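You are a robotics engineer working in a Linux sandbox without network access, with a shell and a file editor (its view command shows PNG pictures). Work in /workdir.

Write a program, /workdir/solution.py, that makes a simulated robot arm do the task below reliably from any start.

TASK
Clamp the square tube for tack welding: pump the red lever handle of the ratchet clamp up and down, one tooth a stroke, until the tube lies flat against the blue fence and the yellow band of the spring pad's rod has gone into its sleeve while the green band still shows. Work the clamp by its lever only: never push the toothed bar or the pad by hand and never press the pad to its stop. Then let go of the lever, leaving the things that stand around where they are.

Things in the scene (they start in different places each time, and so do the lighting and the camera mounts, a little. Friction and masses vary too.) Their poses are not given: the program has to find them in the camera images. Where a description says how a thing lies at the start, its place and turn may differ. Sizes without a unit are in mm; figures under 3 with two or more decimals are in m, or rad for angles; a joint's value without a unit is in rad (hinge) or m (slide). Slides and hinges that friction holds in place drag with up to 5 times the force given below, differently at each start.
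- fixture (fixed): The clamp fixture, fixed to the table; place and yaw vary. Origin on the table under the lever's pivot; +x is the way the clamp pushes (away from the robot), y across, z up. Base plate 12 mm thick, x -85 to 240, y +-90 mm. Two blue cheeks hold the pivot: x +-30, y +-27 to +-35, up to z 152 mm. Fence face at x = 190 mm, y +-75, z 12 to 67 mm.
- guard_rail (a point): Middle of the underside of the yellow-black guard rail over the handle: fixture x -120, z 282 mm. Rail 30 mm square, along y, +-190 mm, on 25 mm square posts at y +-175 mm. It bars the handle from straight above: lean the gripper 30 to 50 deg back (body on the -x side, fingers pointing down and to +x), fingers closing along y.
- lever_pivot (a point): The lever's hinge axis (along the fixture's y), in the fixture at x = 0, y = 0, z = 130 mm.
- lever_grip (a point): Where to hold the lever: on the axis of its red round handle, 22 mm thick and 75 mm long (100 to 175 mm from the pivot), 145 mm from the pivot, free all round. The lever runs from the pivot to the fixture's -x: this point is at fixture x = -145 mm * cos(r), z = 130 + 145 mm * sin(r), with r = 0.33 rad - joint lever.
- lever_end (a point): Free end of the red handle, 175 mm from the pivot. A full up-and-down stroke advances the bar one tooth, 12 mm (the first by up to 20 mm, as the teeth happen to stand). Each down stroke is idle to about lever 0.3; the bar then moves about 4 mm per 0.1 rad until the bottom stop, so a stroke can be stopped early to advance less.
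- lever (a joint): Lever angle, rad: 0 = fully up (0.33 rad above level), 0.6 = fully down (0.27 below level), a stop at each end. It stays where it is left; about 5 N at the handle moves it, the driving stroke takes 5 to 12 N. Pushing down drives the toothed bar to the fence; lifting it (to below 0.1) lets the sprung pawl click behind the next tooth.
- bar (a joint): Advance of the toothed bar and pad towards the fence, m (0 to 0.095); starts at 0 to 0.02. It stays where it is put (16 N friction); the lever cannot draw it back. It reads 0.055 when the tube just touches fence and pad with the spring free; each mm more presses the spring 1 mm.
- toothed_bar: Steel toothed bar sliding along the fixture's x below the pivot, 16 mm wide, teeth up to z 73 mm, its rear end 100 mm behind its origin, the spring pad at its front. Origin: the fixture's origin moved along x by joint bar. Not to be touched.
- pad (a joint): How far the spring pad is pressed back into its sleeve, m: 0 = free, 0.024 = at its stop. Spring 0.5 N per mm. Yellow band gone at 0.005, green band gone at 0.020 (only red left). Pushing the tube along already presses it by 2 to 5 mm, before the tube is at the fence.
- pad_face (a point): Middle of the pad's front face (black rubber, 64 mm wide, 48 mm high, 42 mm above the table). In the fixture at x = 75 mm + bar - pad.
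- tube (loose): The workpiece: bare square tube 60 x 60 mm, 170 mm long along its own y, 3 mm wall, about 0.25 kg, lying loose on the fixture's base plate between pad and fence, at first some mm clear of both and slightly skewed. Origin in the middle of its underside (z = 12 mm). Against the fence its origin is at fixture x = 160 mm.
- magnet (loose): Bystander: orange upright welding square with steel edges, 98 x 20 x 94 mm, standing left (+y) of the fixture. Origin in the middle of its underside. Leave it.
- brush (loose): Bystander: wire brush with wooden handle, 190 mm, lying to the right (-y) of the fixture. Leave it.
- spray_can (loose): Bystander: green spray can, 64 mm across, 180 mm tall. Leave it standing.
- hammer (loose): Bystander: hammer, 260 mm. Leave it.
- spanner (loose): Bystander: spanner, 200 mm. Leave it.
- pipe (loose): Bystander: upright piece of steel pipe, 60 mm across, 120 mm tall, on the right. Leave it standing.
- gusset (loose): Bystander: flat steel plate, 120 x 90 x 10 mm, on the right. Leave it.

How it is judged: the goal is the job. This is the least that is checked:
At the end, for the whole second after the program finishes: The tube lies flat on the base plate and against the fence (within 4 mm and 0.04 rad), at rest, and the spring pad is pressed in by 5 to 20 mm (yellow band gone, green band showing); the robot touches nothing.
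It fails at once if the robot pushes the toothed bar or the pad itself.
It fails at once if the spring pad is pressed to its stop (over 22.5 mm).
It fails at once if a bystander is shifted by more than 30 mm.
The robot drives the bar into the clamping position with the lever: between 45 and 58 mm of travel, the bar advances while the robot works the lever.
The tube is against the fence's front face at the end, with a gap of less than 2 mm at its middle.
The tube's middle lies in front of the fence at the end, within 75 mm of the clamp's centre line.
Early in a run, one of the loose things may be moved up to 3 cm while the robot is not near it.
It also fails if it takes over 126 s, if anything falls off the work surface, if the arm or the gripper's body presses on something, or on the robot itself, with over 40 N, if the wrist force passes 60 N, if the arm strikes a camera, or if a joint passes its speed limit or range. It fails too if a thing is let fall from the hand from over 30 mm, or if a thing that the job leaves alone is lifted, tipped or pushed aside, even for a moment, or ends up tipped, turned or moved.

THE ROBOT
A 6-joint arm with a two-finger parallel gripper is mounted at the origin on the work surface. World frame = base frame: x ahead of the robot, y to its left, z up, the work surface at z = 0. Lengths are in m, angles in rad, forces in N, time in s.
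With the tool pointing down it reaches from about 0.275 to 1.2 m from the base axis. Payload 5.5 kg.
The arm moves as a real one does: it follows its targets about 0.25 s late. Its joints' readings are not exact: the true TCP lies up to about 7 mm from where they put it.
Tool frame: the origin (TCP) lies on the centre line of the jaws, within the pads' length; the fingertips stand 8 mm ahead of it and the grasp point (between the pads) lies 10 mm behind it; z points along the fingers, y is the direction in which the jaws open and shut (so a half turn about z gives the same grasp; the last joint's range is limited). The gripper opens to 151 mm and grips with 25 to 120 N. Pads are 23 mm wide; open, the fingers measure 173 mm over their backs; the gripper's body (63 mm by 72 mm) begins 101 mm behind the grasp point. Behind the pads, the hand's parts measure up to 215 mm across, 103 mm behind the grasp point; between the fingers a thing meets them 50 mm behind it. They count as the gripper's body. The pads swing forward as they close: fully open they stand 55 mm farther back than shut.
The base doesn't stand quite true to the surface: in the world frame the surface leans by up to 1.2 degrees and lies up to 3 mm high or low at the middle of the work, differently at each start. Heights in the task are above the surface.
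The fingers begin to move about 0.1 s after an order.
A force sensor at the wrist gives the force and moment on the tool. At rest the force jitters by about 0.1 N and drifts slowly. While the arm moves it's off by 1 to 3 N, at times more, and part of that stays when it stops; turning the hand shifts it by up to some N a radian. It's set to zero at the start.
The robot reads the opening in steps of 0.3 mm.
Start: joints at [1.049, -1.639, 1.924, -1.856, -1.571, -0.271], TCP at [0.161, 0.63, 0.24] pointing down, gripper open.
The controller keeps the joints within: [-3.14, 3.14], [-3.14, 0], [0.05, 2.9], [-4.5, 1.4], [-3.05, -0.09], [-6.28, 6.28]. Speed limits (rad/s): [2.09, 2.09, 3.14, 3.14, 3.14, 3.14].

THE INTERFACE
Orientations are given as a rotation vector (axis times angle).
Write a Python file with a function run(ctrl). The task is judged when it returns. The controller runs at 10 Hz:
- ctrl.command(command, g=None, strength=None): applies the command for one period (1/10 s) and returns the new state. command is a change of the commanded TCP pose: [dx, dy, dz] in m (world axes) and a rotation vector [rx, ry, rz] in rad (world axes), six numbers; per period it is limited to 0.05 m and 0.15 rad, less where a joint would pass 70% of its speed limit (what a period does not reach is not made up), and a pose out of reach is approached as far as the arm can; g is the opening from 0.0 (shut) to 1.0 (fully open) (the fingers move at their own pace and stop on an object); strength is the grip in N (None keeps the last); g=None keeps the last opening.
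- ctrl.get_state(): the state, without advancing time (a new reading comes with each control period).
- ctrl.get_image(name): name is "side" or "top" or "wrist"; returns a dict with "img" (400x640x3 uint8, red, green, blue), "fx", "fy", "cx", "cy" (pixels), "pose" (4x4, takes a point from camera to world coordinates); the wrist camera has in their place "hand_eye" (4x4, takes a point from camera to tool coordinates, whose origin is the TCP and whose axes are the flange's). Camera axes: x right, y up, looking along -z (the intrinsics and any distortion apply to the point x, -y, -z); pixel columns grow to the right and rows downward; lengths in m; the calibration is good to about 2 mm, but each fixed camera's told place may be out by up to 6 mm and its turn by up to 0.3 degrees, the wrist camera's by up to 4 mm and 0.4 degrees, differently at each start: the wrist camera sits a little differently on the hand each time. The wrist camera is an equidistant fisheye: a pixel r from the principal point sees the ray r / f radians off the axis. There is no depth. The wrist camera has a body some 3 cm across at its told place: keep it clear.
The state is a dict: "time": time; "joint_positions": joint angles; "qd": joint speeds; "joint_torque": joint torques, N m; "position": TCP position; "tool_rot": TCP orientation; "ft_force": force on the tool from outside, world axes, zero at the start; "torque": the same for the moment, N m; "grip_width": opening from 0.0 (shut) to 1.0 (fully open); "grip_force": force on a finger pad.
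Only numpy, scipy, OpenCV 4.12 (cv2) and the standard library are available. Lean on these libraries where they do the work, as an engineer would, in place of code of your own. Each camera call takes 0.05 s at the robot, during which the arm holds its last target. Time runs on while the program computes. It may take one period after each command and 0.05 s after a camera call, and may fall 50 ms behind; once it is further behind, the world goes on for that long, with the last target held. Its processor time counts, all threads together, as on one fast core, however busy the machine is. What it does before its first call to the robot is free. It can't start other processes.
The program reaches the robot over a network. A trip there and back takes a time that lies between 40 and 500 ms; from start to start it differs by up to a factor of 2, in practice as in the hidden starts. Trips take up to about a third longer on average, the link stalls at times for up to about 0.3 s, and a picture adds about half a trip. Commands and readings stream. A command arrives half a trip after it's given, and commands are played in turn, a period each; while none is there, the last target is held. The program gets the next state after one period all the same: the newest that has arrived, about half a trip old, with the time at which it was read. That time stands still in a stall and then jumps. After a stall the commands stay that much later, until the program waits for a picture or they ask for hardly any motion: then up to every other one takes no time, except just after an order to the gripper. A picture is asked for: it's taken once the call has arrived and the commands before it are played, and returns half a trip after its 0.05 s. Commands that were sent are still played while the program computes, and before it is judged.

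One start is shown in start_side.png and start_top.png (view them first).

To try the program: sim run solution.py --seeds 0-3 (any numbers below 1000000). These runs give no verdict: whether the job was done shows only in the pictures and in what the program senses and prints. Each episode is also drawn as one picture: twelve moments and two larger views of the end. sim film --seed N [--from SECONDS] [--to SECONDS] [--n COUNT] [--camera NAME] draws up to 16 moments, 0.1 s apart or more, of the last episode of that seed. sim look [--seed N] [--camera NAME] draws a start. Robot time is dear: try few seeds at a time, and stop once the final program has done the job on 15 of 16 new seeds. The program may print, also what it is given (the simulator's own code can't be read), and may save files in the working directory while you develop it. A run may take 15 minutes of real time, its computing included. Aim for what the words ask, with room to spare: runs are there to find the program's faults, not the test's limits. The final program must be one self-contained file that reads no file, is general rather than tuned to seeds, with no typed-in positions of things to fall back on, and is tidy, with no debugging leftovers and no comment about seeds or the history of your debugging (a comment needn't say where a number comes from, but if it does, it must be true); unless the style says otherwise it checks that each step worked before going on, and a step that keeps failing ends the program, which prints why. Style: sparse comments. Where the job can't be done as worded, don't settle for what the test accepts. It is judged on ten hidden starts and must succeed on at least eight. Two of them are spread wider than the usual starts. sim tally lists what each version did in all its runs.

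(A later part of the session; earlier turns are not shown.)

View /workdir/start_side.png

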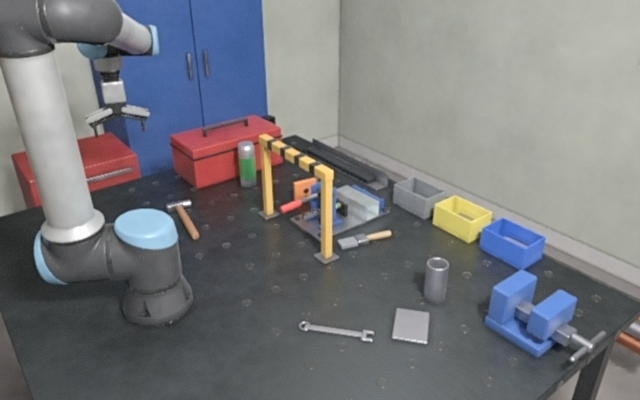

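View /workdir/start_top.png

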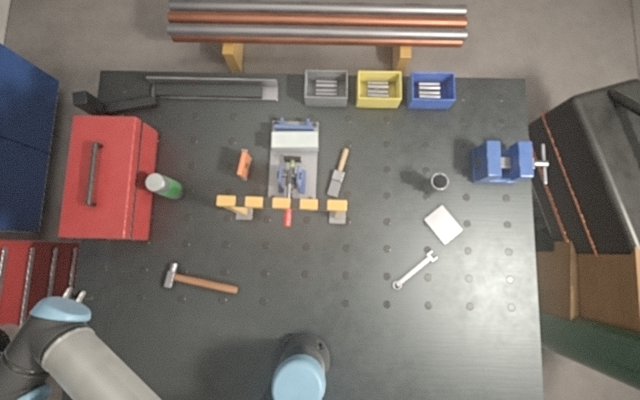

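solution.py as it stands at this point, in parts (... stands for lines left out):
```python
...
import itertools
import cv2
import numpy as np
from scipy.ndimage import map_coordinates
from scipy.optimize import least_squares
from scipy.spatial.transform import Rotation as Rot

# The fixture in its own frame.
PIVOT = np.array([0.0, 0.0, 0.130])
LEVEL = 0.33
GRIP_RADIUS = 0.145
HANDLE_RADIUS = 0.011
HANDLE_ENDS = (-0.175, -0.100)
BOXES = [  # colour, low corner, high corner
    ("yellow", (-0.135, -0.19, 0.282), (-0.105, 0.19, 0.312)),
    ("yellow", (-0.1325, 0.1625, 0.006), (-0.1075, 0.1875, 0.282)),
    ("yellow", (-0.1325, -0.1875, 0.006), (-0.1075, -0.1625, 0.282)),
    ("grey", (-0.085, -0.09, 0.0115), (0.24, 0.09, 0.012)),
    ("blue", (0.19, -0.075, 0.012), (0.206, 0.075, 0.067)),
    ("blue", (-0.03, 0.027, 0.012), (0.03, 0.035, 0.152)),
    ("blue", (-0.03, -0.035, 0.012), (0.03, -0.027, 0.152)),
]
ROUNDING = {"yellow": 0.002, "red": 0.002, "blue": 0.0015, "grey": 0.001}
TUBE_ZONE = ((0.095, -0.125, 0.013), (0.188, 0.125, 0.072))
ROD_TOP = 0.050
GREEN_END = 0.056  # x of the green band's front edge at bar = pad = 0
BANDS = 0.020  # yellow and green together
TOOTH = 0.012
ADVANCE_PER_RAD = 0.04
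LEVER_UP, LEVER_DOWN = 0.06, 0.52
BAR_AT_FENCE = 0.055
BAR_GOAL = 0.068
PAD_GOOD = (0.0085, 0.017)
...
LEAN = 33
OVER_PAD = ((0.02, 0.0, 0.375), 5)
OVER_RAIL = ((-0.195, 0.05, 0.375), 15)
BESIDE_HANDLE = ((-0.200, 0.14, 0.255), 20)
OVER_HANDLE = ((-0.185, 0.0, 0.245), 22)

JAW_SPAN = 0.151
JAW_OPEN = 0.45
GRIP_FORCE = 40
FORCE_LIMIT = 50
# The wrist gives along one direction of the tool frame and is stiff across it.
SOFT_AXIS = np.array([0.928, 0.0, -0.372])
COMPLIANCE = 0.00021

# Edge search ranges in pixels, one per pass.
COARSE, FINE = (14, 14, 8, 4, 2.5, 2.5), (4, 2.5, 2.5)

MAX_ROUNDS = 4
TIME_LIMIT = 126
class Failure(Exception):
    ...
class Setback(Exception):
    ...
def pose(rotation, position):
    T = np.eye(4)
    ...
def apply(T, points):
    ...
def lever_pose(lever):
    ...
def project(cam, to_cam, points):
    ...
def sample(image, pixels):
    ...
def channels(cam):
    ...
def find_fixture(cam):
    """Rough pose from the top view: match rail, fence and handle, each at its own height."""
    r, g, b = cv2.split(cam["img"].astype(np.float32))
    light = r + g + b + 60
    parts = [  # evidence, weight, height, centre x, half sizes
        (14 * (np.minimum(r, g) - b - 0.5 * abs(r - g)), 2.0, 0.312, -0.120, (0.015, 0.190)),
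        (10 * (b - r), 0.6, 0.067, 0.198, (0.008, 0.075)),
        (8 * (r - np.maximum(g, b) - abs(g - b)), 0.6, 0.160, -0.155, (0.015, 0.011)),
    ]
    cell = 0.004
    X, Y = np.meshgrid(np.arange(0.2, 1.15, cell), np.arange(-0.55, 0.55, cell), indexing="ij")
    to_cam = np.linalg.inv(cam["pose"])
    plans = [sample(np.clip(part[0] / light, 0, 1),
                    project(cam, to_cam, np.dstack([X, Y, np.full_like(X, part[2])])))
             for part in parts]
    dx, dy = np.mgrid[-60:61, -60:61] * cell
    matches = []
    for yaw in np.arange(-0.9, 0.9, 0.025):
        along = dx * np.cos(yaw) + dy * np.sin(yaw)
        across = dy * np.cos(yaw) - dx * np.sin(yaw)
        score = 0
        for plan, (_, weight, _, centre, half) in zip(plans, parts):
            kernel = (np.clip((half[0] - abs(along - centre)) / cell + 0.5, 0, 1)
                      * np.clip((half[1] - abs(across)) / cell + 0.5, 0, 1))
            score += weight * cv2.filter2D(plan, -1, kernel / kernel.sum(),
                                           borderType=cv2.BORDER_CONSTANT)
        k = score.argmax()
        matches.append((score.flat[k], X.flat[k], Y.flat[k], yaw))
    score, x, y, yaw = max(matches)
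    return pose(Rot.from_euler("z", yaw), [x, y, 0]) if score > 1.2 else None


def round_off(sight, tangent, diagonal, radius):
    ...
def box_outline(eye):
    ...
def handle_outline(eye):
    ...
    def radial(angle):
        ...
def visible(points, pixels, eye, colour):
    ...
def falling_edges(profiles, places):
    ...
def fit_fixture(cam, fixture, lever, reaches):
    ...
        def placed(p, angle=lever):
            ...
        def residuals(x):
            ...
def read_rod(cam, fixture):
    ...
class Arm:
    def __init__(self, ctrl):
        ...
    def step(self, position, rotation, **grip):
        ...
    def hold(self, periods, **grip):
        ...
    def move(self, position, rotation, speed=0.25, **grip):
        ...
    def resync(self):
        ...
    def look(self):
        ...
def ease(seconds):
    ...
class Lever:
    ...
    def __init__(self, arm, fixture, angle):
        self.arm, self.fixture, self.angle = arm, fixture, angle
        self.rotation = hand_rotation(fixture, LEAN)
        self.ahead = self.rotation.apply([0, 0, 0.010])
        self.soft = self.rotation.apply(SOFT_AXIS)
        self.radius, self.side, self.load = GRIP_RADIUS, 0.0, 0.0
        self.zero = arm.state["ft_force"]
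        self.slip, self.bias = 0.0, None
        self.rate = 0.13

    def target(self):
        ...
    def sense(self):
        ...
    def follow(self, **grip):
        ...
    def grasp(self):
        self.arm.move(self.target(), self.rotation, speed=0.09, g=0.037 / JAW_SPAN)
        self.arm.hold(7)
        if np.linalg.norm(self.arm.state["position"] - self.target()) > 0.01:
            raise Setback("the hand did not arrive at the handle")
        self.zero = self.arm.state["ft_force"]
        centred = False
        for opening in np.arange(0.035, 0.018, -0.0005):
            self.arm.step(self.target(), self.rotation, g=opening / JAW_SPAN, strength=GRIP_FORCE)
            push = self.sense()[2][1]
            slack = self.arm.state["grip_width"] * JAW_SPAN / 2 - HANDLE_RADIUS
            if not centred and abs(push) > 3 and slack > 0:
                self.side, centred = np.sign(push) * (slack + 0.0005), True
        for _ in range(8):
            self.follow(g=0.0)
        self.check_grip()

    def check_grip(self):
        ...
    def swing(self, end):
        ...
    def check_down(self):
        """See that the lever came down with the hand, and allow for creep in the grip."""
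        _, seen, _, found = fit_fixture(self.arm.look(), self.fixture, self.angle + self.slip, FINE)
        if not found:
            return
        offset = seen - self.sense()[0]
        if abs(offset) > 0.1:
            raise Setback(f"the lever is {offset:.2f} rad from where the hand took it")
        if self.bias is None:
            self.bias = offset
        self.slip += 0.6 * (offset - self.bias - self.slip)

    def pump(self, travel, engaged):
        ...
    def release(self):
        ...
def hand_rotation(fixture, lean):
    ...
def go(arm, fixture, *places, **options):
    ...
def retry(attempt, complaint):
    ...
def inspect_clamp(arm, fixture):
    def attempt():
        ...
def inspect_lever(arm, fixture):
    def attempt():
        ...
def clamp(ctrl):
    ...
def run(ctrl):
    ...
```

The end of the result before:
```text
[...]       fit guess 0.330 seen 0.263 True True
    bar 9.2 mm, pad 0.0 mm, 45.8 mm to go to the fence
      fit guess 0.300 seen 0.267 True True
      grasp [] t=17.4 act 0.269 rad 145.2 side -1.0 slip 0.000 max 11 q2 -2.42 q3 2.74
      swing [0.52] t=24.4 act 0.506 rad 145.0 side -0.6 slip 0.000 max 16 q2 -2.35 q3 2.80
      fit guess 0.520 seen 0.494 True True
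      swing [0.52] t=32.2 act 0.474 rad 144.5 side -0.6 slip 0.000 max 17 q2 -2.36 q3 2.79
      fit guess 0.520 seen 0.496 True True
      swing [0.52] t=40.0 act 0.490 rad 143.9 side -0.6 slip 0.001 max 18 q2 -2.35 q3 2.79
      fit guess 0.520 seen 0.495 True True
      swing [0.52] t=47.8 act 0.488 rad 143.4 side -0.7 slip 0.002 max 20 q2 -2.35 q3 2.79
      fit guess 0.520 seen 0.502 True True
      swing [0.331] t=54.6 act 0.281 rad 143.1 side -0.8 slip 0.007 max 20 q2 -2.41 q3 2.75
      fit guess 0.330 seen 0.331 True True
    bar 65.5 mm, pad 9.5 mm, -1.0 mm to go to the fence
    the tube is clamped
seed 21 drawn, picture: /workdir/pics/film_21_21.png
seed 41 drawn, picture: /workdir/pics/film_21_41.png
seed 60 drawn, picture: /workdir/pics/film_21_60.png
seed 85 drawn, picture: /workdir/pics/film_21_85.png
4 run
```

```bash
cd /workdir; python3 - <<'E'
s=open('solution.py').read()
s=s.replace("score > 1.2","score > 1.6")
s=s.replace("self.slip += 0.6 * (offset - self.bias - self.slip)","self.slip = np.clip(0.4 * self.slip + 0.6 * (offset - self.bias), -0.02, 0.03)")
s=s.replace("        self.slip, self.bias = 0.0, None\n        self.rate = 0.13\n","        self.slip, self.bias = 0.0, None\n        self.rate = 0.13  # rad/s; raised once a full stroke has shown the load\n")
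s=s.replace("        centred = False\n","        centred = False  # the first pad to touch tells how far off centre the hand is\n")
s=s.replace("COMPLIANCE = 0.00021","COMPLIANCE = 0.00021  # m/N").replace("LEVEL = 0.33","LEVEL = 0.33  # lever angle at which the handle lies level")
s=s.replace('''        if not found:
            return
''','''        if not found:
            return  # the look at the pad that ends the round still tells what the stroke did
''')
open('solution.py','w').write(s)
E
sed -n '1,75p;235,520p' solution.py; sim run solution.py --seeds 1000-1007
```

```text
"""Pump the ratchet clamp until the tube is held against the fence.

The top camera finds the fixture; the wrist camera refines its pose and reads the
lever, the bar and the spring pad. The lever's stops are too hard to feel for over
the link, so every stroke ends short of them. The pad is hidden from the hand while
it pumps, so the work goes in rounds: look at the pad, pump, let go, look again.
"""
import itertools

import cv2
import numpy as np
from scipy.ndimage import map_coordinates
from scipy.optimize import least_squares
from scipy.spatial.transform import Rotation as Rot

# The fixture in its own frame.
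PIVOT = np.array([0.0, 0.0, 0.130])
LEVEL = 0.33  # lever angle at which the handle lies level
GRIP_RADIUS = 0.145
HANDLE_RADIUS = 0.011
HANDLE_ENDS = (-0.175, -0.100)
BOXES = [  # colour, low corner, high corner
    ("yellow", (-0.135, -0.19, 0.282), (-0.105, 0.19, 0.312)),
    ("yellow", (-0.1325, 0.1625, 0.006), (-0.1075, 0.1875, 0.282)),
    ("yellow", (-0.1325, -0.1875, 0.006), (-0.1075, -0.1625, 0.282)),
    ("grey", (-0.085, -0.09, 0.0115), (0.24, 0.09, 0.012)),
    ("blue", (0.19, -0.075, 0.012), (0.206, 0.075, 0.067)),
    ("blue", (-0.03, 0.027, 0.012), (0.03, 0.035, 0.152)),
    ("blue", (-0.03, -0.035, 0.012), (0.03, -0.027, 0.152)),
]
ROUNDING = {"yellow": 0.002, "red": 0.002, "blue": 0.0015, "grey": 0.001}
TUBE_ZONE = ((0.095, -0.125, 0.013), (0.188, 0.125, 0.072))

ROD_TOP = 0.050
GREEN_END = 0.056  # x of the green band's front edge at bar = pad = 0
BANDS = 0.020  # yellow and green together

TOOTH = 0.012
ADVANCE_PER_RAD = 0.04
LEVER_UP, LEVER_DOWN = 0.06, 0.52
BAR_AT_FENCE = 0.055
BAR_GOAL = 0.068
PAD_GOOD = (0.0085, 0.017)

# TCP places in the fixture's frame, each with the hand's backward lean in degrees.
LEAN = 33
OVER_PAD = ((0.02, 0.0, 0.375), 5)
OVER_RAIL = ((-0.195, 0.05, 0.375), 15)
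BESIDE_HANDLE = ((-0.200, 0.14, 0.255), 20)
OVER_HANDLE = ((-0.185, 0.0, 0.245), 22)

JAW_SPAN = 0.151
JAW_OPEN = 0.45
GRIP_FORCE = 40
FORCE_LIMIT = 50
# The wrist gives along one direction of the tool frame and is stiff across it.
SOFT_AXIS = np.array([0.928, 0.0, -0.372])
COMPLIANCE = 0.00021  # m/N

# Edge search ranges in pixels, one per pass.
COARSE, FINE = (14, 14, 8, 4, 2.5, 2.5), (4, 2.5, 2.5)

MAX_ROUNDS = 4
TIME_LIMIT = 126


class Failure(Exception):
    """Ends the program."""


class Setback(Exception):
    """Ends the present grasp; the clamp is looked at afresh."""


def pose(rotation, position):
            moved = project(cam, to_cam @ pose(Rot.from_rotvec(x[:3]), x[3:6]), placed(points, lever + x[6]))
            miss = ((moved - pixels) * normals).sum(1) - shift + x[7] * handle + x[8] * (colour == "yellow")
            return np.r_[miss[used], x * [30, 30, 30, 50, 50, 50, 2, 1, 1]]

        fit = least_squares(residuals, np.zeros(9), loss="cauchy", f_scale=reach / 5, max_nfev=15,
                            x_scale=[1, 1, 1, 0.2, 0.2, 0.2, 3, 100, 100])
        to_cam = to_cam @ pose(Rot.from_rotvec(fit.x[:3]), fit.x[3:6])
        lever += fit.x[6]
    close = abs(fit.fun[:-9]) < 1
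    on_ends = handle & (abs(tangents[:, 0]) < 0.5)
    fixed_ok = close[~handle[used]].sum() > 60 and close.mean() > 0.7
    handle_ok = fixed_ok and close[on_ends[used]].sum() >= 8
    return cam["pose"] @ to_cam, lever, fixed_ok, handle_ok


def read_rod(cam, fixture):
    """Bar travel and pad compression from the coloured bands; None if no green shows."""
    maps = channels(cam)
    x = np.arange(0.020, 0.130, 0.0005)
    strip = np.stack(np.broadcast_arrays(x[:, None], np.linspace(-0.004, 0.004, 5), ROD_TOP), -1)
    pixels = project(cam, np.linalg.inv(cam["pose"]) @ fixture, strip)
    green, band = (sample(maps[name], pixels).mean(1) for name in ("green", "band"))
    span = 16
    k = (green[:-span] - green[span:]).argmax()
    high, low = green[k], green[k + span]
    if high - np.median(green) < 7 or high - low < 20:
        return None
    front = x[k] + 0.0005 * ((green[k:k + span] + green[k + 1:k + span + 1]) / 2 - low).sum() / (high - low)

    bands = (x > front - BANDS) & (x < front)
    peak = np.where(bands, band, -np.inf).argmax()
    bare = np.flatnonzero(band[:peak] < (band[peak] + np.median(band)) / 2)
    sleeve = x[bare[-1]] if len(bare) else x[0]
    pad = max(BANDS - (front - sleeve), 0.0)
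    return front - GREEN_END + pad, pad


class Arm:
    def __init__(self, ctrl):
        self.ctrl = ctrl
        self.state = ctrl.get_state()
        self.position = np.array(self.state["position"])
        self.rotation = Rot.from_rotvec(self.state["tool_rot"])

    def step(self, position, rotation, **grip):
        change = np.r_[position - self.position, (rotation * self.rotation.inv()).as_rotvec()]
        self.state = self.ctrl.command(change, **grip)
        self.position, self.rotation = position, rotation

    def hold(self, periods, **grip):
        for _ in range(periods):
            self.step(self.position, self.rotation, **grip)

    def move(self, position, rotation, speed=0.25, **grip):
        start, turned = self.position, self.rotation
        turn = (rotation * turned.inv()).as_rotvec()
        for s in ease(max(np.linalg.norm(position - start) / speed, np.linalg.norm(turn) / 0.6)):
            self.step(start + s * (position - start), Rot.from_rotvec(s * turn) * turned, **grip)

    def resync(self):
        """At rest and free: take up any motion that the controller cut short."""
        rotation = Rot.from_rotvec(self.state["tool_rot"])
        if (np.linalg.norm(self.state["position"] - self.position) > 0.003
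                or (rotation * self.rotation.inv()).magnitude() > 0.01):
            self.position, self.rotation = np.array(self.state["position"]), rotation

    def look(self):
        self.hold(5)
        cam = self.ctrl.get_image("wrist")
        self.hold(1)
        tool = pose(Rot.from_rotvec(self.state["tool_rot"]), self.state["position"])
        return {**cam, "pose": tool @ cam["hand_eye"]}


def ease(seconds):
    periods = int(seconds * 10) + 4
    return (1 - np.cos(np.pi * np.arange(1, periods + 1) / periods)) / 2


class Lever:
    """The hand on the handle. The hand keeps its lean; the handle turns between the pads."""

    def __init__(self, arm, fixture, angle):
        self.arm, self.fixture, self.angle = arm, fixture, angle
        self.rotation = hand_rotation(fixture, LEAN)
        self.ahead = self.rotation.apply([0, 0, 0.010])
        self.soft = self.rotation.apply(SOFT_AXIS)
        self.radius, self.side, self.load = GRIP_RADIUS, 0.0, 0.0
        self.zero = arm.state["ft_force"]
        self.slip, self.bias = 0.0, None
        self.rate = 0.13  # rad/s; raised once a full stroke has shown the load

    def target(self):
        """On the handle's arc, preloaded so that the wrist's give does not bind the lever."""
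        frame = self.fixture @ lever_pose(self.angle)
        preload = -COMPLIANCE * self.load * (self.soft @ frame[:3, 2]) * self.soft
        return apply(frame, [-self.radius, self.side, 0]) + self.ahead + preload

    def sense(self):
        """The hand's angle and radius about the pivot, and the force in the lever's frame."""
        x, _, z = apply(np.linalg.inv(self.fixture), self.arm.state["position"] - self.ahead) - PIVOT
        angle = LEVEL - np.arctan2(z, -x)
        force = (self.arm.state["ft_force"] - self.zero) @ (self.fixture @ lever_pose(angle))[:3, :3]
        return angle, np.hypot(x, z), force

    def follow(self, **grip):
        _, radius, force = self.sense()
        if np.linalg.norm(force) > FORCE_LIMIT:
            self.arm.step(np.array(self.arm.state["position"]), self.rotation)
            raise Setback(f"the lever resists with {np.linalg.norm(force):.0f} N")
        self.radius += 0.5 * (radius - self.radius)
        self.side += 5e-6 * force[1]
        self.arm.step(self.target(), self.rotation, **grip)

    def grasp(self):
        self.arm.move(self.target(), self.rotation, speed=0.09, g=0.037 / JAW_SPAN)
        self.arm.hold(7)
        if np.linalg.norm(self.arm.state["position"] - self.target()) > 0.01:
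            raise Setback("the hand did not arrive at the handle")
        self.zero = self.arm.state["ft_force"]
        centred = False  # the first pad to touch tells how far off centre the hand is
        for opening in np.arange(0.035, 0.018, -0.0005):
            self.arm.step(self.target(), self.rotation, g=opening / JAW_SPAN, strength=GRIP_FORCE)
            push = self.sense()[2][1]
            slack = self.arm.state["grip_width"] * JAW_SPAN / 2 - HANDLE_RADIUS
            if not centred and abs(push) > 3 and slack > 0:
                self.side, centred = np.sign(push) * (slack + 0.0005), True
        for _ in range(8):
            self.follow(g=0.0)
        self.check_grip()

    def check_grip(self):
        width = self.arm.state["grip_width"] * JAW_SPAN
        if not 0.015 < width < 0.026 or self.arm.state["grip_force"] < 10:
            raise Setback(f"the handle is not in the grip (opening {width * 1000:.0f} mm)")

    def swing(self, end):
        start, end = self.angle, end - self.slip
        way = np.sign(end - start)
        if way * self.load <= 0:
            for load in np.linspace(self.load, way * max(0.65 * abs(self.load), 7), 5)[1:]:
                self.load = load
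                self.follow()
        before = self.sense()[0]
        for s in [*ease(abs(end - start) / self.rate), 1, 1]:
            angle, _, force = self.sense()
            sliding = way * (angle - before) > 0.002 and way * force[2] > 0
            if sliding or way * force[2] > way * self.load:
                self.load += 0.35 * (force[2] - self.load)
            before = angle
            self.angle = start + s * (end - start)
            self.follow()
        self.check_grip()

    def check_down(self):
        """See that the lever came down with the hand, and allow for creep in the grip."""
        _, seen, _, found = fit_fixture(self.arm.look(), self.fixture, self.angle + self.slip, FINE)
        if not found:
            return  # the look at the pad that ends the round still tells what the stroke did
        offset = seen - self.sense()[0]
        if abs(offset) > 0.1:
            raise Setback(f"the lever is {offset:.2f} rad from where the hand took it")
        if self.bias is None:
            self.bias = offset
        self.slip = np.clip(0.4 * self.slip + 0.6 * (offset - self.bias), -0.02, 0.03)

    def pump(self, travel, engaged):
        """Advance the bar by at most `travel`; by just that if the pawl is `engaged` with a tooth."""
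        if not engaged and self.angle > LEVER_UP + 0.02:
            self.swing(LEVER_UP)
        tooth = self.angle  # the earliest lever angle at which the pawl can meet a tooth
        while travel > 0.001 and self.arm.state["time"] < TIME_LIMIT - 17:
            if tooth > LEVER_DOWN - 0.02:
                self.swing(LEVER_UP)
                tooth -= TOOTH / ADVANCE_PER_RAD
            end = min(LEVER_DOWN, tooth + travel / ADVANCE_PER_RAD)
            self.swing(end)
            if end == LEVER_DOWN and end - tooth > 0.2:
                self.check_down()
                self.rate = 0.2
            travel -= (end - tooth) * ADVANCE_PER_RAD
            tooth = end

    def release(self):
        loaded = self.target()
        self.load = 0.0
        self.arm.move(self.arm.position + self.target() - loaded, self.rotation)
        for _ in range(25):
            self.arm.hold(1, g=JAW_OPEN)
            if self.arm.state["grip_width"] * JAW_SPAN > 0.045:
                return
        raise Failure("the gripper does not open")


def hand_rotation(fixture, lean):
    return Rot.from_matrix(fixture[:3, :3]) * Rot.from_euler("xy", [180, -lean], degrees=True)


def go(arm, fixture, *places, **options):
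    for position, lean in places:
        arm.move(apply(fixture, position), hand_rotation(fixture, lean), **options)


def retry(attempt, complaint):
    for _ in range(3):
        result = attempt()
        if result is not None:
            return result
    raise Failure(complaint)


def inspect_clamp(arm, fixture):
    def attempt():
        cam = arm.look()
        arm.resync()
        refined, _, found, _ = fit_fixture(cam, fixture, LEVEL, COARSE)
        rod = read_rod(cam, refined) if found else None
        return rod and (refined, *rod)

    return retry(attempt, "the fixture or the green band cannot be made out from above")


def inspect_lever(arm, fixture):
    def attempt():
        cam = arm.look()
        arm.resync()
        for guess in (0.3, 0.1, 0.5):
            refined, angle, _, found = fit_fixture(cam, fixture, guess, COARSE)
            if found and -0.06 < angle < 0.66:
                return refined, angle
        return None

    return retry(attempt, "the lever cannot be made out")


def clamp(ctrl):
    arm = Arm(ctrl)
    fixture = retry(lambda: find_fixture(ctrl.get_image("top")), "the fixture is not in the top view")
    arm.move(arm.position + [0, 0, 0.15], arm.rotation, g=JAW_OPEN)
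    engaged = False
    for rounds in itertools.count():
        go(arm, fixture, OVER_PAD)
        fixture, bar, pad = inspect_clamp(arm, fixture)
        gap = BAR_AT_FENCE - (bar - pad)
        print(f"bar {bar * 1000:.1f} mm, pad {pad * 1000:.1f} mm, {gap * 1000:.1f} mm to go to the fence")
        if gap < 0.0018 and PAD_GOOD[0] < pad < PAD_GOOD[1]:
            return
        if bar > BAR_GOAL - 0.0015 or pad > PAD_GOOD[1]:
            raise Failure("the bar can go no farther, yet the clamp does not look right")
        if rounds == MAX_ROUNDS or arm.state["time"] > TIME_LIMIT - 30:
            raise Failure("the bar is still short and there are no tries or no time left")

        go(arm, fixture, OVER_RAIL, BESIDE_HANDLE)
        fixture, angle = inspect_lever(arm, fixture)
        go(arm, fixture, OVER_HANDLE)
        lever = Lever(arm, fixture, angle)
        try:
            lever.grasp()
            lever.pump(BAR_GOAL - bar, engaged)
            engaged = True
        except Setback as setback:
            print(f"letting go: {setback}")
            engaged = False
        lever.release()
        go(arm, fixture, OVER_HANDLE, speed=0.15)
        if arm.state["time"] > TIME_LIMIT - 7:
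            raise Failure("no time is left to look at the clamp")
        go(arm, fixture, OVER_RAIL)


def run(ctrl):
    try:
        clamp(ctrl)
        print("the tube is clamped")
    except Failure as failure:
        print(f"stopped: {failure}")
seed 1000: ran (87.39 s, 0.63 s of it while the program computed)
  peaks (forces smoothed over 0.04 s; joint_speed as a share of its limit): {'wrist_N': 24.81, 'joint_speed': 0.46}
  printed:
    bar 8.0 mm, pad 1.0 mm, 48.0 mm to go to the fence
    bar 55.0 mm, pad 1.4 mm, 1.4 mm to go to the fence
    bar 68.5 mm, pad 12.4 mm, -1.1 mm to go to the fence
    the tube is clamped
seed 1001: ran (89.64 s, 0.59 s of it while the program computed)
  peaks (forces smoothed over 0.04 s; joint_speed as a share of its limit): {'wrist_N': 24.29, 'joint_speed': 0.39}
  printed:
    bar 1.5 mm, pad 0.4 mm, 53.9 mm to go to the fence
    bar 60.5 mm, pad 5.3 mm, -0.2 mm to go to the fence
    bar 68.0 mm, pad 12.1 mm, -0.9 mm to go to the fence
    the tube is clamped
seed 1002: ran (85.13 s, 0.63 s of it while the program computed)
  peaks (forces smoothed over 0.04 s; joint_speed as a share of its limit): {'wrist_N': 24.75, 'joint_speed': 0.37}
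  printed:
    bar 5.0 mm, pad 0.0 mm, 50.0 mm to go to the fence
    bar 57.5 mm, pad 2.6 mm, 0.1 mm to go to the fence
    bar 68.0 mm, pad 11.9 mm, -1.1 mm to go to the fence
    the tube is clamped
seed 1003: ran (60.22 s, 0.6 s of it while the program computed)
  peaks (forces smoothed over 0.04 s; joint_speed as a share of its limit): {'wrist_N': 21.57, 'joint_speed': 0.38}
  printed:
    bar 10.7 mm, pad 0.0 mm, 44.3 mm to go to the fence
    bar 64.0 mm, pad 8.9 mm, -0.1 mm to go to the fence
    the tube is clamped
seed 1004: ran (68.24 s, 0.59 s of it while the program computed)
  peaks (forces smoothed over 0.04 s; joint_speed as a share of its limit): {'wrist_N': 26.08, 'joint_speed': 0.44}
  printed:
    bar -0.6 mm, pad 0.0 mm, 55.6 mm to go to the fence
    bar 64.5 mm, pad 8.8 mm, -0.7 mm to go to the fence
    the tube is clamped
seed 1005: ran (89.16 s, 0.62 s of it while the program computed)
  peaks (forces smoothed over 0.04 s; joint_speed as a share of its limit): {'wrist_N': 24.15, 'joint_speed': 0.42}
  printed:
    bar 0.6 mm, pad 0.0 mm, 54.4 mm to go to the fence
    bar 62.5 mm, pad 6.8 mm, -0.7 mm to go to the fence
    bar 67.0 mm, pad 11.1 mm, -0.9 mm to go to the fence
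    the tube is clamped
seed 1006: ran (88.81 s, 0.63 s of it while the program computed)
  peaks (forces smoothed over 0.04 s; joint_speed as a share of its limit): {'wrist_N': 20.64, 'joint_speed': 0.4}
  printed:
    bar 5.1 mm, pad 0.0 mm, 49.9 mm to go to the fence
    bar 57.0 mm, pad 1.8 mm, -0.2 mm to go to the fence
    bar 67.5 mm, pad 11.6 mm, -0.9 mm to go to the fence
    the tube is clamped
seed 1007: ran (81.18 s, 0.62 s of it while the program computed)
  peaks (forces smoothed over 0.04 s; joint_speed as a share of its limit): {'wrist_N': 22.36, 'joint_speed': 0.38}
  printed:
    bar 12.0 mm, pad 0.3 mm, 43.3 mm to go to the fence
    bar 63.0 mm, pad 7.7 mm, -0.3 mm to go to the fence
    bar 67.0 mm, pad 11.1 mm, -0.9 mm to go to the fence
    the tube is clamped
seed 1000 drawn, picture: /workdir/pics/film_29_1000.png
seed 1001 drawn, picture: /workdir/pics/film_29_1001.png
seed 1002 drawn, picture: /workdir/pics/film_29_1002.png
seed 1003 drawn, picture: /workdir/pics/film_29_1003.png
seed 1004 drawn, picture: /workdir/pics/film_29_1004.png
seed 1005 drawn, picture: /workdir/pics/film_29_1005.png
seed 1006 drawn, picture: /workdir/pics/film_29_1006.png
seed 1007 drawn, picture: /workdir/pics/film_29_1007.png
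8 run
```

```bash
cd /workdir; sim run solution.py --seeds 1008-1015 | grep -v drawn
python3 - <<'E'
import cv2,glob,numpy as np
T=[];W=[]
for s in range(1000,1016):
    im=cv2.imread(glob.glob(f'pics/film_*_{s}.png')[0])
    t=cv2.resize(im[790:890,248:338],None,fx=5,fy=4.5,interpolation=cv2.INTER_CUBIC);cv2.putText(t,str(s),(5,440),0,.7,(0,0,255),2);T.append(t)
    W.append(np.hstack([im[50:200,60:260],im[500:650,960:1160]]))
g=lambda T:np.vstack([np.hstack(T[i:i+4]) for i in range(0,16,4)])
cv2.imwrite('a.png',g(T));cv2.imwrite('b.png',cv2.resize(g(W),None,fx=1.25,fy=1.25,interpolation=cv2.INTER_CUBIC))
E
sim tally | tail -30
```

View /workdir/a.png

View /workdir/b.png

```text
seed 1008: ran (76.58 s, 0.65 s of it while the program computed)
  peaks (forces smoothed over 0.04 s; joint_speed as a share of its limit): {'wrist_N': 20.87, 'joint_speed': 0.43}
  printed:
    bar 16.8 mm, pad 0.0 mm, 38.2 mm to go to the fence
    bar 56.5 mm, pad 1.3 mm, -0.2 mm to go to the fence
    bar 68.0 mm, pad 12.1 mm, -0.9 mm to go to the fence
    the tube is clamped
seed 1009: ran (81.16 s, 0.65 s of it while the program computed)
  peaks (forces smoothed over 0.04 s; joint_speed as a share of its limit): {'wrist_N': 21.5, 'joint_speed': 0.42}
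  printed:
    bar 16.5 mm, pad 0.0 mm, 38.5 mm to go to the fence
    bar 57.5 mm, pad 2.4 mm, -0.1 mm to go to the fence
    bar 68.0 mm, pad 11.9 mm, -1.1 mm to go to the fence
    the tube is clamped
seed 1010: ran (86.0 s, 0.62 s of it while the program computed)
  peaks (forces smoothed over 0.04 s; joint_speed as a share of its limit): {'wrist_N': 22.3, 'joint_speed': 0.34}
  printed:
    bar 3.9 mm, pad 0.0 mm, 51.1 mm to go to the fence
    bar 58.0 mm, pad 2.8 mm, -0.2 mm to go to the fence
    bar 68.5 mm, pad 12.5 mm, -1.0 mm to go to the fence
    the tube is clamped
seed 1011: ran (80.65 s, 0.64 s of it while the program computed)
  peaks (forces smoothed over 0.04 s; joint_speed as a share of its limit): {'wrist_N': 19.74, 'joint_speed': 0.32}
  printed:
    bar 19.0 mm, pad 0.0 mm, 36.0 mm to go to the fence
    bar 55.5 mm, pad 0.5 mm, -0.0 mm to go to the fence
    bar 68.0 mm, pad 12.3 mm, -0.7 mm to go to the fence
    the tube is clamped
seed 1012: ran (88.58 s, 0.62 s of it while the program computed)
  peaks (forces smoothed over 0.04 s; joint_speed as a share of its limit): {'wrist_N': 22.25, 'joint_speed': 0.34}
  printed:
    bar 1.0 mm, pad 0.0 mm, 54.0 mm to go to the fence
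    bar 61.0 mm, pad 5.5 mm, -0.5 mm to go to the fence
    bar 68.0 mm, pad 12.0 mm, -1.0 mm to go to the fence
    the tube is clamped
seed 1013: ran (59.72 s, 0.63 s of it while the program computed)
  peaks (forces smoothed over 0.04 s; joint_speed as a share of its limit): {'wrist_N': 17.54, 'joint_speed': 0.33}
  printed:
    bar 7.6 mm, pad 0.0 mm, 47.4 mm to go to the fence
    bar 66.5 mm, pad 10.7 mm, -0.8 mm to go to the fence
    the tube is clamped
seed 1014: ran (80.31 s, 0.62 s of it while the program computed)
  peaks (forces smoothed over 0.04 s; joint_speed as a share of its limit): {'wrist_N': 28.15, 'joint_speed': 0.36}
  printed:
    bar 19.0 mm, pad 0.0 mm, 36.0 mm to go to the fence
    bar 56.5 mm, pad 1.2 mm, -0.3 mm to go to the fence
    bar 68.0 mm, pad 12.0 mm, -1.0 mm to go to the fence
    the tube is clamped
seed 1015: ran (80.62 s, 0.61 s of it while the program computed)
  peaks (forces smoothed over 0.04 s; joint_speed as a share of its limit): {'wrist_N': 19.76, 'joint_speed': 0.34}
  printed:
    bar 15.2 mm, pad 0.0 mm, 39.8 mm to go to the fence
    bar 59.0 mm, pad 4.0 mm, 0.0 mm to go to the fence
    bar 68.0 mm, pad 12.1 mm, -0.9 mm to go to the fence
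    the tube is clamped
8 run
version 1, probe.py: 1 runs, on seeds 0; peak wrist force 0 N, highest fall 0 mm, largest shift of a thing to be left alone 0 mm
version 2, t.py: 1 runs, on seeds 0; peak wrist force 1 N, highest fall 0 mm, largest shift of a thing to be left alone 0 mm
version 3, t.py: 1 runs, on seeds 0; peak wrist force 60 N, highest fall 0 mm, largest shift of a thing to be left alone 0 mm
version 4, t.py: 1 runs, on seeds 0; peak wrist force 60 N, highest fall 0 mm, largest shift of a thing to be left alone 0 mm
version 5, t.py: 3 runs, on seeds 1-3; peak wrist force 42 N, highest fall 0 mm, largest shift of a thing to be left alone 0 mm
version 6, t.py: 2 runs, on seeds 4-5; peak wrist force 49 N, highest fall 0 mm, largest shift of a thing to be left alone 0 mm
version 7, t.py: 2 runs, on seeds 4,6; peak wrist force 23 N, highest fall 0 mm, largest shift of a thing to be left alone 0 mm
version 8, t2.py: 1 runs, on seeds 7; peak wrist force 26 N, highest fall 0 mm, largest shift of a thing to be left alone 0 mm
version 9, t.py: 5 runs, on seeds 8-12; peak wrist force 25 N, highest fall 0 mm, largest shift of a thing to be left alone 0 mm
version 10, t.py: 4 runs, on seeds 21,41,60,85; peak wrist force 24 N, highest fall 0 mm, largest shift of a thing to be left alone 0 mm
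version 11, solution.py as it stands: 16 runs, on seeds 1000-1015; peak wrist force 28 N, highest fall 0 mm, largest shift of a thing to be left alone 0 mm
```

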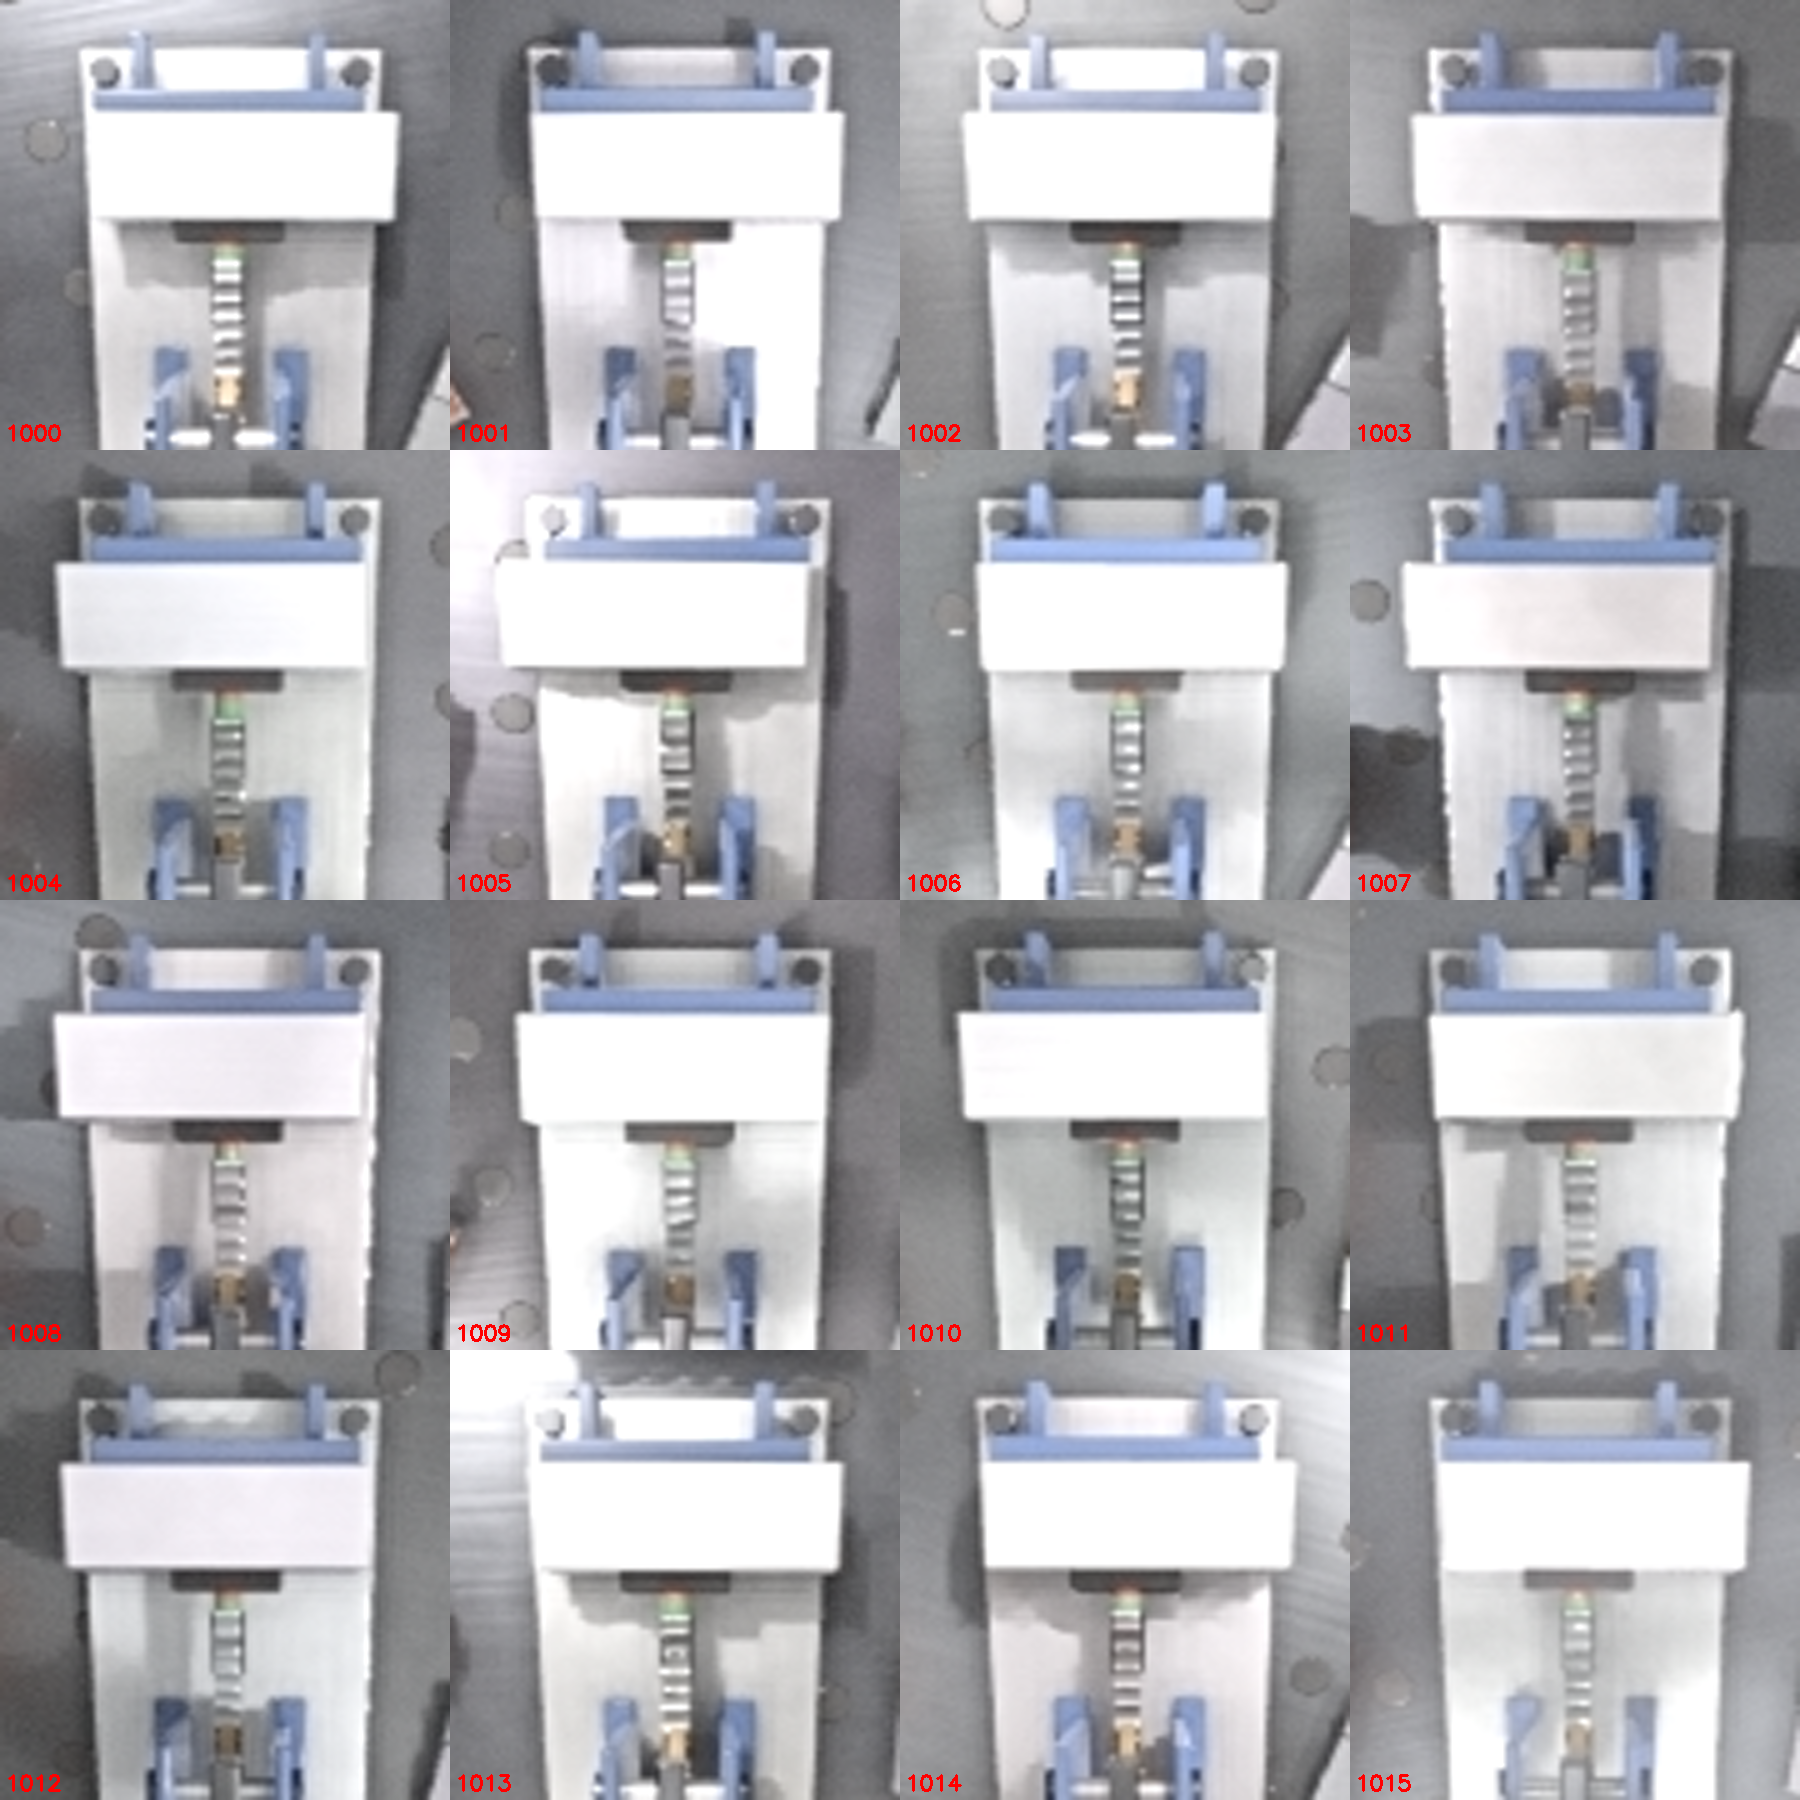

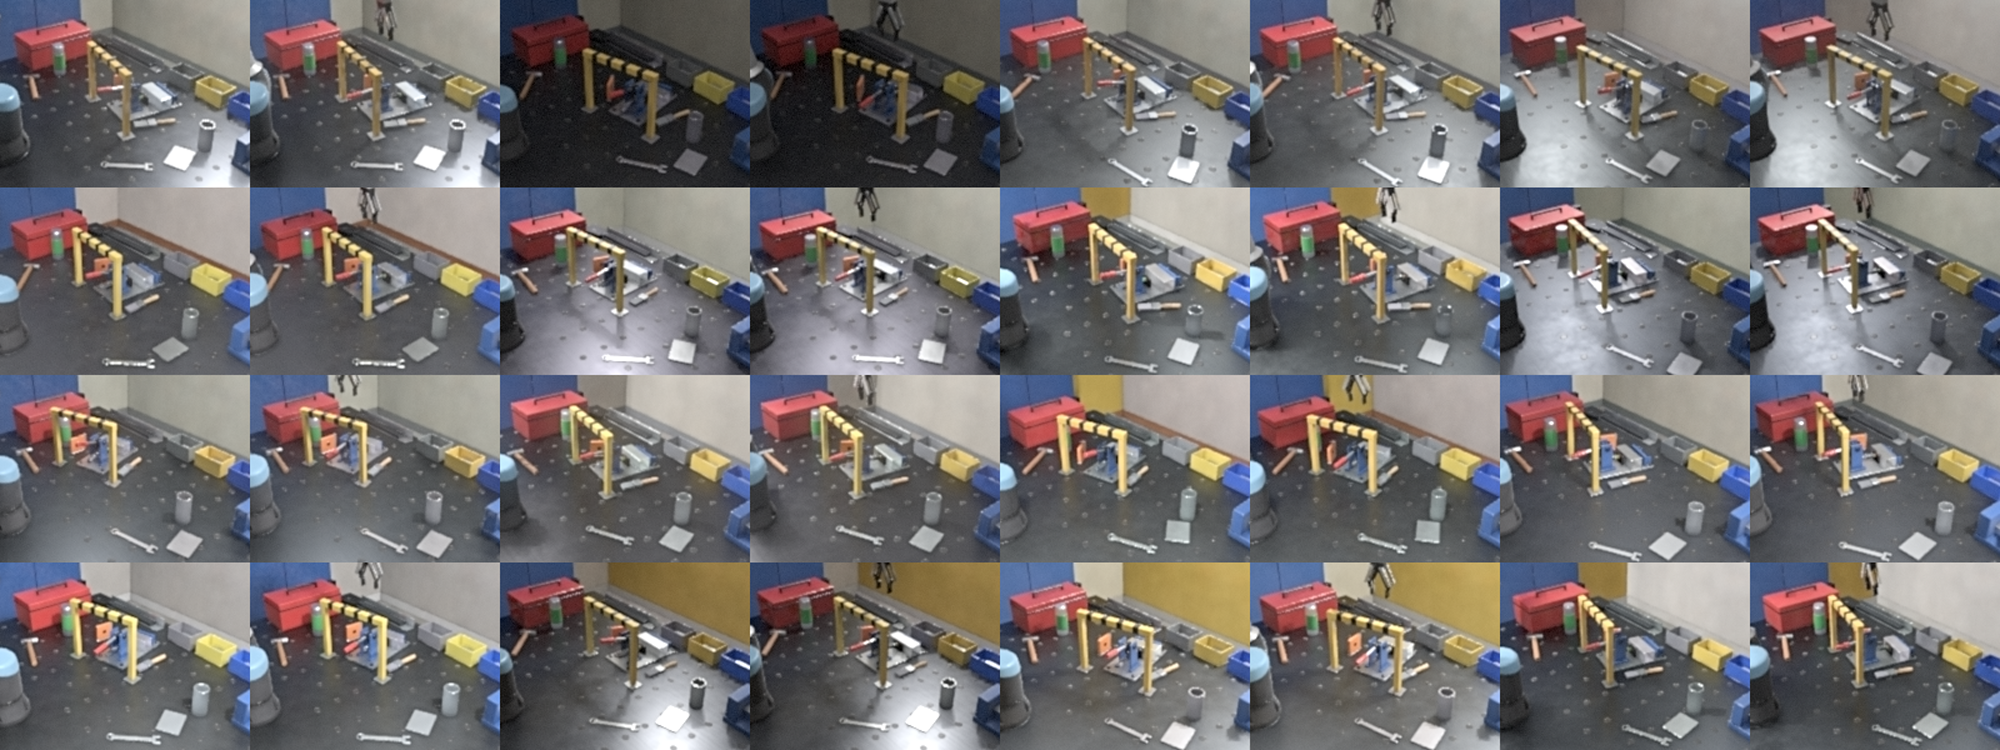

